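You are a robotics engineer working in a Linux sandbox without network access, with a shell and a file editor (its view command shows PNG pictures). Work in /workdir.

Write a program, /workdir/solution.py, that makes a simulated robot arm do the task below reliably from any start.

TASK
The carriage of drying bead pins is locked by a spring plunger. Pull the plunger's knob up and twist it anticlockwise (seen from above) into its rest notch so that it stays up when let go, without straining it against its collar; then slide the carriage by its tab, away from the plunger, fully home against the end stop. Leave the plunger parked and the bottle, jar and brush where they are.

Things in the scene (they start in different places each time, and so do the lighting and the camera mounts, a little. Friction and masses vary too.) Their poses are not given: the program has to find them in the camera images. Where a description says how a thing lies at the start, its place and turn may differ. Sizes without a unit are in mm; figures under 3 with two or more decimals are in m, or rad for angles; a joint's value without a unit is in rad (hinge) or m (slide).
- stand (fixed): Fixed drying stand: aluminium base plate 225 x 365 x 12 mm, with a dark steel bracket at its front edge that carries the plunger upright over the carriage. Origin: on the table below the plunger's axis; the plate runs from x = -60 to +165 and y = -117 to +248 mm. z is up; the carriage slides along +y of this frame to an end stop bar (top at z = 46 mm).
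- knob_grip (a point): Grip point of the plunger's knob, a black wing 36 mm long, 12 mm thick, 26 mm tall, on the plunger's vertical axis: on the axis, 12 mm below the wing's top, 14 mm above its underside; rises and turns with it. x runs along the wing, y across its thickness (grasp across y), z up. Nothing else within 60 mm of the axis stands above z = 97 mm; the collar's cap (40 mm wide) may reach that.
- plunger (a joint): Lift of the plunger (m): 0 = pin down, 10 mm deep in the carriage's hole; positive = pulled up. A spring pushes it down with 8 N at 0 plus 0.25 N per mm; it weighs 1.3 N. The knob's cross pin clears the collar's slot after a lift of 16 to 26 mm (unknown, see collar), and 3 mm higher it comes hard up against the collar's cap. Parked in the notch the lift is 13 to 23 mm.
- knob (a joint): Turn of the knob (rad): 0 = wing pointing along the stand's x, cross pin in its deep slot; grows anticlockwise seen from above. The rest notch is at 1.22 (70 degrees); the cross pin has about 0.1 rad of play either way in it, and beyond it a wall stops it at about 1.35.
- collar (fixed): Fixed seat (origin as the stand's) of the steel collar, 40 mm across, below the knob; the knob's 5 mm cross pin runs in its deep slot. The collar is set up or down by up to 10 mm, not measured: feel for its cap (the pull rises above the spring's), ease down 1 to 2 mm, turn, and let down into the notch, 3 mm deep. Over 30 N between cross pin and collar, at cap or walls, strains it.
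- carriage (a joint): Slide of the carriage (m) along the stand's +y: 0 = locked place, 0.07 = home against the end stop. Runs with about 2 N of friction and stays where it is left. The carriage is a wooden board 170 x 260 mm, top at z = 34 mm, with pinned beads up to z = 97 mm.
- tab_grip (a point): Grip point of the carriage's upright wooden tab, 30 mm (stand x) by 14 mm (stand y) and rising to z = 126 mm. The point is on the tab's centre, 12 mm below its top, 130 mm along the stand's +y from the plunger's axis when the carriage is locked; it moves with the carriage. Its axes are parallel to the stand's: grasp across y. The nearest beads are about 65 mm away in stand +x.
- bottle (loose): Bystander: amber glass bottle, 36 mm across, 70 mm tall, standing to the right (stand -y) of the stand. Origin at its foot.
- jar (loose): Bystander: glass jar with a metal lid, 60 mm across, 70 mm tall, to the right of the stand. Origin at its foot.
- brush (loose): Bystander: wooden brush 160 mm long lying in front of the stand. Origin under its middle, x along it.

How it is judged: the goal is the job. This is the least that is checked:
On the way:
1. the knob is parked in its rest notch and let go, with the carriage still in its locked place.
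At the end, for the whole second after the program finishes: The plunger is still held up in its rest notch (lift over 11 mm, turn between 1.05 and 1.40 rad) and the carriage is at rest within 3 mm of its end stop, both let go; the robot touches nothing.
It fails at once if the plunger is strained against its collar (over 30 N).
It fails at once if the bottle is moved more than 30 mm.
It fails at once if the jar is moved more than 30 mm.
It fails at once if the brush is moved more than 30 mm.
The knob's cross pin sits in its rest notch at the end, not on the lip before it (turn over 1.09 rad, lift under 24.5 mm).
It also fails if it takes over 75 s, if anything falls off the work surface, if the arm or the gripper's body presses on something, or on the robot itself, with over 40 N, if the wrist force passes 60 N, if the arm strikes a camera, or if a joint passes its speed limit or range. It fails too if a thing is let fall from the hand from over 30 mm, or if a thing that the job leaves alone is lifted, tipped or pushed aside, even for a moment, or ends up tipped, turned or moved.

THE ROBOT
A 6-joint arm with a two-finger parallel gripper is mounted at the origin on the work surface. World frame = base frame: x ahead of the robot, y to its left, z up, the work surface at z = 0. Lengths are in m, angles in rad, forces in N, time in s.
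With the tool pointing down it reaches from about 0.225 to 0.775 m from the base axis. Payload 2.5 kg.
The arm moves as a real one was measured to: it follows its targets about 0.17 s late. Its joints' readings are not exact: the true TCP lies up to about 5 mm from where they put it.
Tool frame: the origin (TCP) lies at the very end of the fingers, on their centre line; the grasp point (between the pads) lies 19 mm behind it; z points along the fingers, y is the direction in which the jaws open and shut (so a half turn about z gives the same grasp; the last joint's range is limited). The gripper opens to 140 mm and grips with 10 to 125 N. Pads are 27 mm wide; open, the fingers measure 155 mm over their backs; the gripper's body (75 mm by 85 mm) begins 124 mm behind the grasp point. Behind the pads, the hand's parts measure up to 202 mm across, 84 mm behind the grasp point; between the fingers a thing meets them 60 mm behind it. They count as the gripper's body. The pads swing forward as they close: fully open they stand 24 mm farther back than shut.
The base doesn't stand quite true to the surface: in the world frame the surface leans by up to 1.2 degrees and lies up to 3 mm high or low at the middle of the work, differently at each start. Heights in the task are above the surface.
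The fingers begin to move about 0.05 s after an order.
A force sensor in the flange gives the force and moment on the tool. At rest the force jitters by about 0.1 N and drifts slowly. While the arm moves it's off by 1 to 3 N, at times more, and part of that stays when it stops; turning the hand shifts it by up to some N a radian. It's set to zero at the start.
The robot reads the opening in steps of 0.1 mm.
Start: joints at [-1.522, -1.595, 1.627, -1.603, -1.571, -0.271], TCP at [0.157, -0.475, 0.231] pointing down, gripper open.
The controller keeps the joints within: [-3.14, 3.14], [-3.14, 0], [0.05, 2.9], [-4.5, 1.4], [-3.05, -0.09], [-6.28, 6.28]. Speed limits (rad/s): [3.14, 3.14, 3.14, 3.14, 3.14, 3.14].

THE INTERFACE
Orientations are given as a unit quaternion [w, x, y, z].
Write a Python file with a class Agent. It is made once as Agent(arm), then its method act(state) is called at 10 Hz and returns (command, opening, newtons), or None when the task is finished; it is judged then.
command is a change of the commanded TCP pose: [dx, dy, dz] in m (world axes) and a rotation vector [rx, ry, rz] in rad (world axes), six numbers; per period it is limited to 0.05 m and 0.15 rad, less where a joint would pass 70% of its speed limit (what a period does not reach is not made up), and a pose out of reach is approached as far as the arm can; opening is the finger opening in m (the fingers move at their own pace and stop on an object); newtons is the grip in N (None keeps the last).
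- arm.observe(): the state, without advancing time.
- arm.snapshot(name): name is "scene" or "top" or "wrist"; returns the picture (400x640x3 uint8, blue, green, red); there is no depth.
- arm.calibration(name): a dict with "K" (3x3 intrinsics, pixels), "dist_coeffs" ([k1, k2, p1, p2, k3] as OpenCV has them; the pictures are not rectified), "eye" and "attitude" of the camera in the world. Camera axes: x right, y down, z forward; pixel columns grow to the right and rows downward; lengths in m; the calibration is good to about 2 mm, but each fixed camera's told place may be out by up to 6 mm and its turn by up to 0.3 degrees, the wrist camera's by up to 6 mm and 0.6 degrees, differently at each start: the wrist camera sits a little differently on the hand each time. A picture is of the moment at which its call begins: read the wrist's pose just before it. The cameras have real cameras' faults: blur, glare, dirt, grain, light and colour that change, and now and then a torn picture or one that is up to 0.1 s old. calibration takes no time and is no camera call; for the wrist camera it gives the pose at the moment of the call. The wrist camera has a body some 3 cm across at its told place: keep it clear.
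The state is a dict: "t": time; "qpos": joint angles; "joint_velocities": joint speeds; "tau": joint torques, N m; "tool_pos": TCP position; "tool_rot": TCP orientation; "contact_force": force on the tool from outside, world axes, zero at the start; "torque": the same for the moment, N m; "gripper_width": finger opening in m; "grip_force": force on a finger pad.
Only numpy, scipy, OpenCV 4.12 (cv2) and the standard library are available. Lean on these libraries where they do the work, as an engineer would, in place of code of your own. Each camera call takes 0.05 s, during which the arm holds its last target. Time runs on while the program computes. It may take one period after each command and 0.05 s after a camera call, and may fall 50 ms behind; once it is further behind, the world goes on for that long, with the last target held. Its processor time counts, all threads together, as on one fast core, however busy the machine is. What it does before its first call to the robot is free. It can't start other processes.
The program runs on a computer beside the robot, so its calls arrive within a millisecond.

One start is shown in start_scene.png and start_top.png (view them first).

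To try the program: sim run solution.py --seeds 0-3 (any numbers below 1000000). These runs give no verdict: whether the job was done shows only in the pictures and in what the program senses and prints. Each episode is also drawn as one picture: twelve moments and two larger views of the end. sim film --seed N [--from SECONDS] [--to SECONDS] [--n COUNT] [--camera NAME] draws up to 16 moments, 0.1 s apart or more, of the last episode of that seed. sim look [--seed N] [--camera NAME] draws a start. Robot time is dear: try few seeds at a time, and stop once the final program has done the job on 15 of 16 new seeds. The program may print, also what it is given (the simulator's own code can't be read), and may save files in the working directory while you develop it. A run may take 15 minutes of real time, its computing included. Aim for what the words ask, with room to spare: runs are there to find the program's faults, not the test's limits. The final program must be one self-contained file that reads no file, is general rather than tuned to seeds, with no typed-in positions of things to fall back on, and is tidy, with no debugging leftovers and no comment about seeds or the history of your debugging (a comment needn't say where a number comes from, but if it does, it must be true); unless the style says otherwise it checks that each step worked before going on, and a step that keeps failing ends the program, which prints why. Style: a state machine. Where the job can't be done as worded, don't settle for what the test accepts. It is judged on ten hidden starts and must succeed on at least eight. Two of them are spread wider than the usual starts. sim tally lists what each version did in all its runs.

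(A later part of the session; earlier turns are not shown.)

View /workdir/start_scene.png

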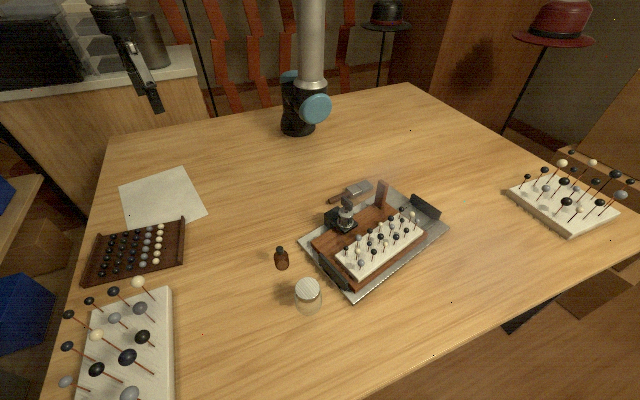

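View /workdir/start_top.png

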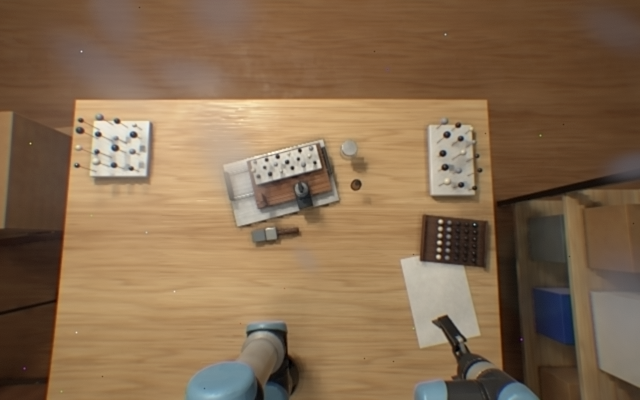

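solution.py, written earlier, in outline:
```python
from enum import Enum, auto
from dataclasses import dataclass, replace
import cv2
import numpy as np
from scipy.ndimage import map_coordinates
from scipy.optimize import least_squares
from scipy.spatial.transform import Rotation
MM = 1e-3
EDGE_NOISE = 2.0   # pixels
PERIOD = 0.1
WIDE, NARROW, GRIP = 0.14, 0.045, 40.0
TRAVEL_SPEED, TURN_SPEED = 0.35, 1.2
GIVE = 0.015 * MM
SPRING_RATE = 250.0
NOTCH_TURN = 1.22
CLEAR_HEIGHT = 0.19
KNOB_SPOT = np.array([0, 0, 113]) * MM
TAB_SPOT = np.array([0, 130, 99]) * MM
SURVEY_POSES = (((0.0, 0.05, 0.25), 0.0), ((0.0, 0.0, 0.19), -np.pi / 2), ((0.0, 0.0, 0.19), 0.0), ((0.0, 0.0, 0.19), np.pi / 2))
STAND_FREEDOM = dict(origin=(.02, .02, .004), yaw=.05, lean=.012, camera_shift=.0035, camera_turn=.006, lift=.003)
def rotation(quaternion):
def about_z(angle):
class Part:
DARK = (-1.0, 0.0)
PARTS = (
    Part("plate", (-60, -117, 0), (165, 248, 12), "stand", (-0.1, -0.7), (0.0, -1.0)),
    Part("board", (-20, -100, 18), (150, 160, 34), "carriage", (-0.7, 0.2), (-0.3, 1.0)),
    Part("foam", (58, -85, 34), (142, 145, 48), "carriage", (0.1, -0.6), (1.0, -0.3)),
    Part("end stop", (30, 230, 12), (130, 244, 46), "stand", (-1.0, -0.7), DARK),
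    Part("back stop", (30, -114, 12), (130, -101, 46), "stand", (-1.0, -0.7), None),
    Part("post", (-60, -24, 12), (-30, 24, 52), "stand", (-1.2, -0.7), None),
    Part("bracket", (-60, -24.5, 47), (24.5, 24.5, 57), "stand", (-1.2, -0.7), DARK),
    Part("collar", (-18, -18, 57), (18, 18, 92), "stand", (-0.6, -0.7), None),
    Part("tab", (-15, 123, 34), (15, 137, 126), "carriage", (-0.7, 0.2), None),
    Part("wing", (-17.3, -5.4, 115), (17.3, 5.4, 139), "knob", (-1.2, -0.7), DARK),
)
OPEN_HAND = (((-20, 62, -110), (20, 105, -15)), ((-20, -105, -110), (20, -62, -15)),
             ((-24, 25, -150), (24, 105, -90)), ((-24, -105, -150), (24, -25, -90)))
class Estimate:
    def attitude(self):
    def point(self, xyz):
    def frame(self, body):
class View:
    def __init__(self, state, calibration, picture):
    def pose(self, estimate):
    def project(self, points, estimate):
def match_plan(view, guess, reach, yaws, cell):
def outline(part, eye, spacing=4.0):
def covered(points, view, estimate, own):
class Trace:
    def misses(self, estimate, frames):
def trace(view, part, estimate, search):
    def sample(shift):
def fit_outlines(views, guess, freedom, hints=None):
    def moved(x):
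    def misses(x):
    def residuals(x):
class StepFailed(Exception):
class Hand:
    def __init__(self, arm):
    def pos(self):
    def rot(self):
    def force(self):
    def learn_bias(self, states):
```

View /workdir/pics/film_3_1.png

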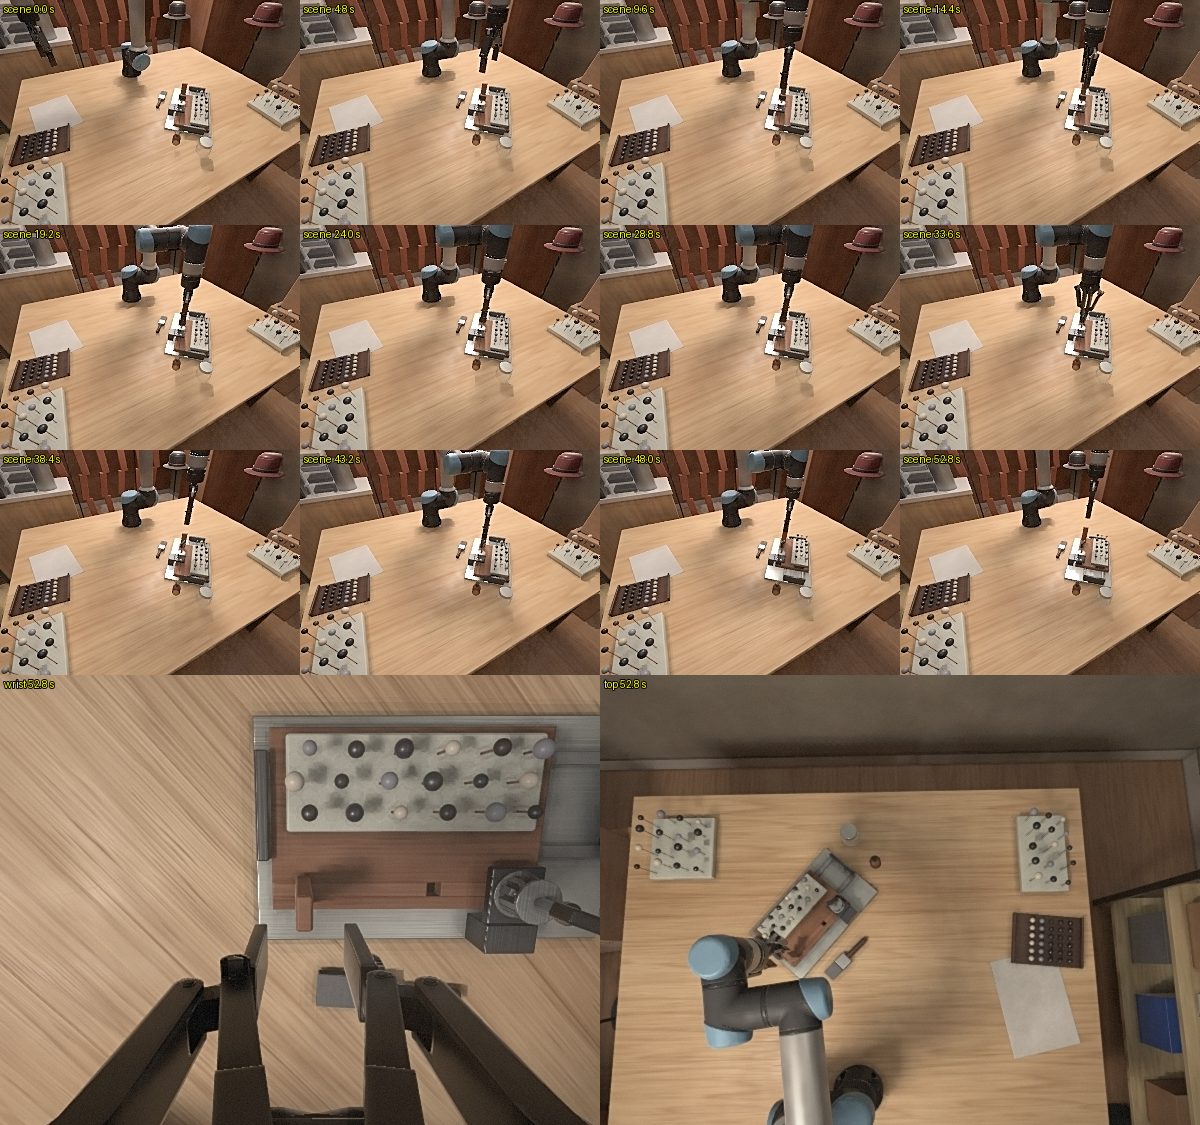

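```bash
cd /workdir; cat > off.py <<'E'
import sys,pickle,time
from solution import *
np.set_printoptions(precision=4,suppress=True,legacy='1.25',linewidth=200)
def draw(v,e,f=1.5):
    im=cv2.resize(v.picture.astype(np.uint8),None,fx=f,fy=f,interpolation=cv2.INTER_CUBIC)
    for p in PARTS:
        if p.contrast:
            t=trace(v,p,e,5);o,a=e.frame(p.moves_with)
            for q,m in zip(v.project(o+t.points@a.T,e),t.pixels):
                cv2.circle(im,tuple(int(round(z)) for z in (q+.5)*f-.5),1,(0,255,0) if np.linalg.norm(q-m)<1.2 else (255,0,255),-1)
    return im
if __name__=='__main__':
    L,S,e=pickle.load(open('data/r%s.pkl'%sys.argv[1],'rb'));e=Estimate(**e)
    V=[View(*x[1:]) for x in S if x[0]=='wrist'][:4]
    for i in range(3):
        e,s=fit_outlines(V,e,STAND_FREEDOM);print(e,s)
    o=[draw(v,e) for v in V];cv2.imwrite('m.png',np.vstack([np.hstack(o[:2]),np.hstack(o[2:])]))
E
python3 off.py 0.4195
```

View /workdir/m.png

```text
Estimate(origin=array([ 0.5546,  0.0557, -0.0018]), yaw=0.8497994237124438, lean=array([-0.0008,  0.0245]), camera_shift=array([ 0.0036, -0.0028, -0.0021]), camera_turn=array([0.0028, 0.0024, 0.0057]), slide=0.0, lift=-0.001572292807338226, turn=0.0) {'plate': 0.8988269794721407, 'board': 0.8289703315881326, 'foam': 0.7308411214953271, 'end stop': 0.5669291338582677, 'bracket': 0.6277777777777778, 'wing': 0.775}
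Estimate(origin=array([ 0.5546,  0.0557, -0.0018]), yaw=0.8494001872674567, lean=array([-0.0006,  0.0246]), camera_shift=array([ 0.0036, -0.0028, -0.0021]), camera_turn=array([0.0029, 0.0022, 0.006 ]), slide=0.0, lift=-0.0016859405023332153, turn=0.0) {'plate': 0.8973607038123167, 'board': 0.8272251308900523, 'foam': 0.7308411214953271, 'end stop': 0.5590551181102362, 'bracket': 0.6277777777777778, 'wing': 0.7875}
Estimate(origin=array([ 0.5546,  0.0557, -0.0018]), yaw=0.8492184910315327, lean=array([-0.0007,  0.0245]), camera_shift=array([ 0.0036, -0.0028, -0.0021]), camera_turn=array([0.0029, 0.0023, 0.0062]), slide=0.0, lift=-0.0017215757147423776, turn=0.0) {'plate': 0.8988269794721407, 'board': 0.8272251308900523, 'foam': 0.7308411214953271, 'end stop': 0.5590551181102362, 'bracket': 0.6333333333333333, 'wing': 0.775}
```

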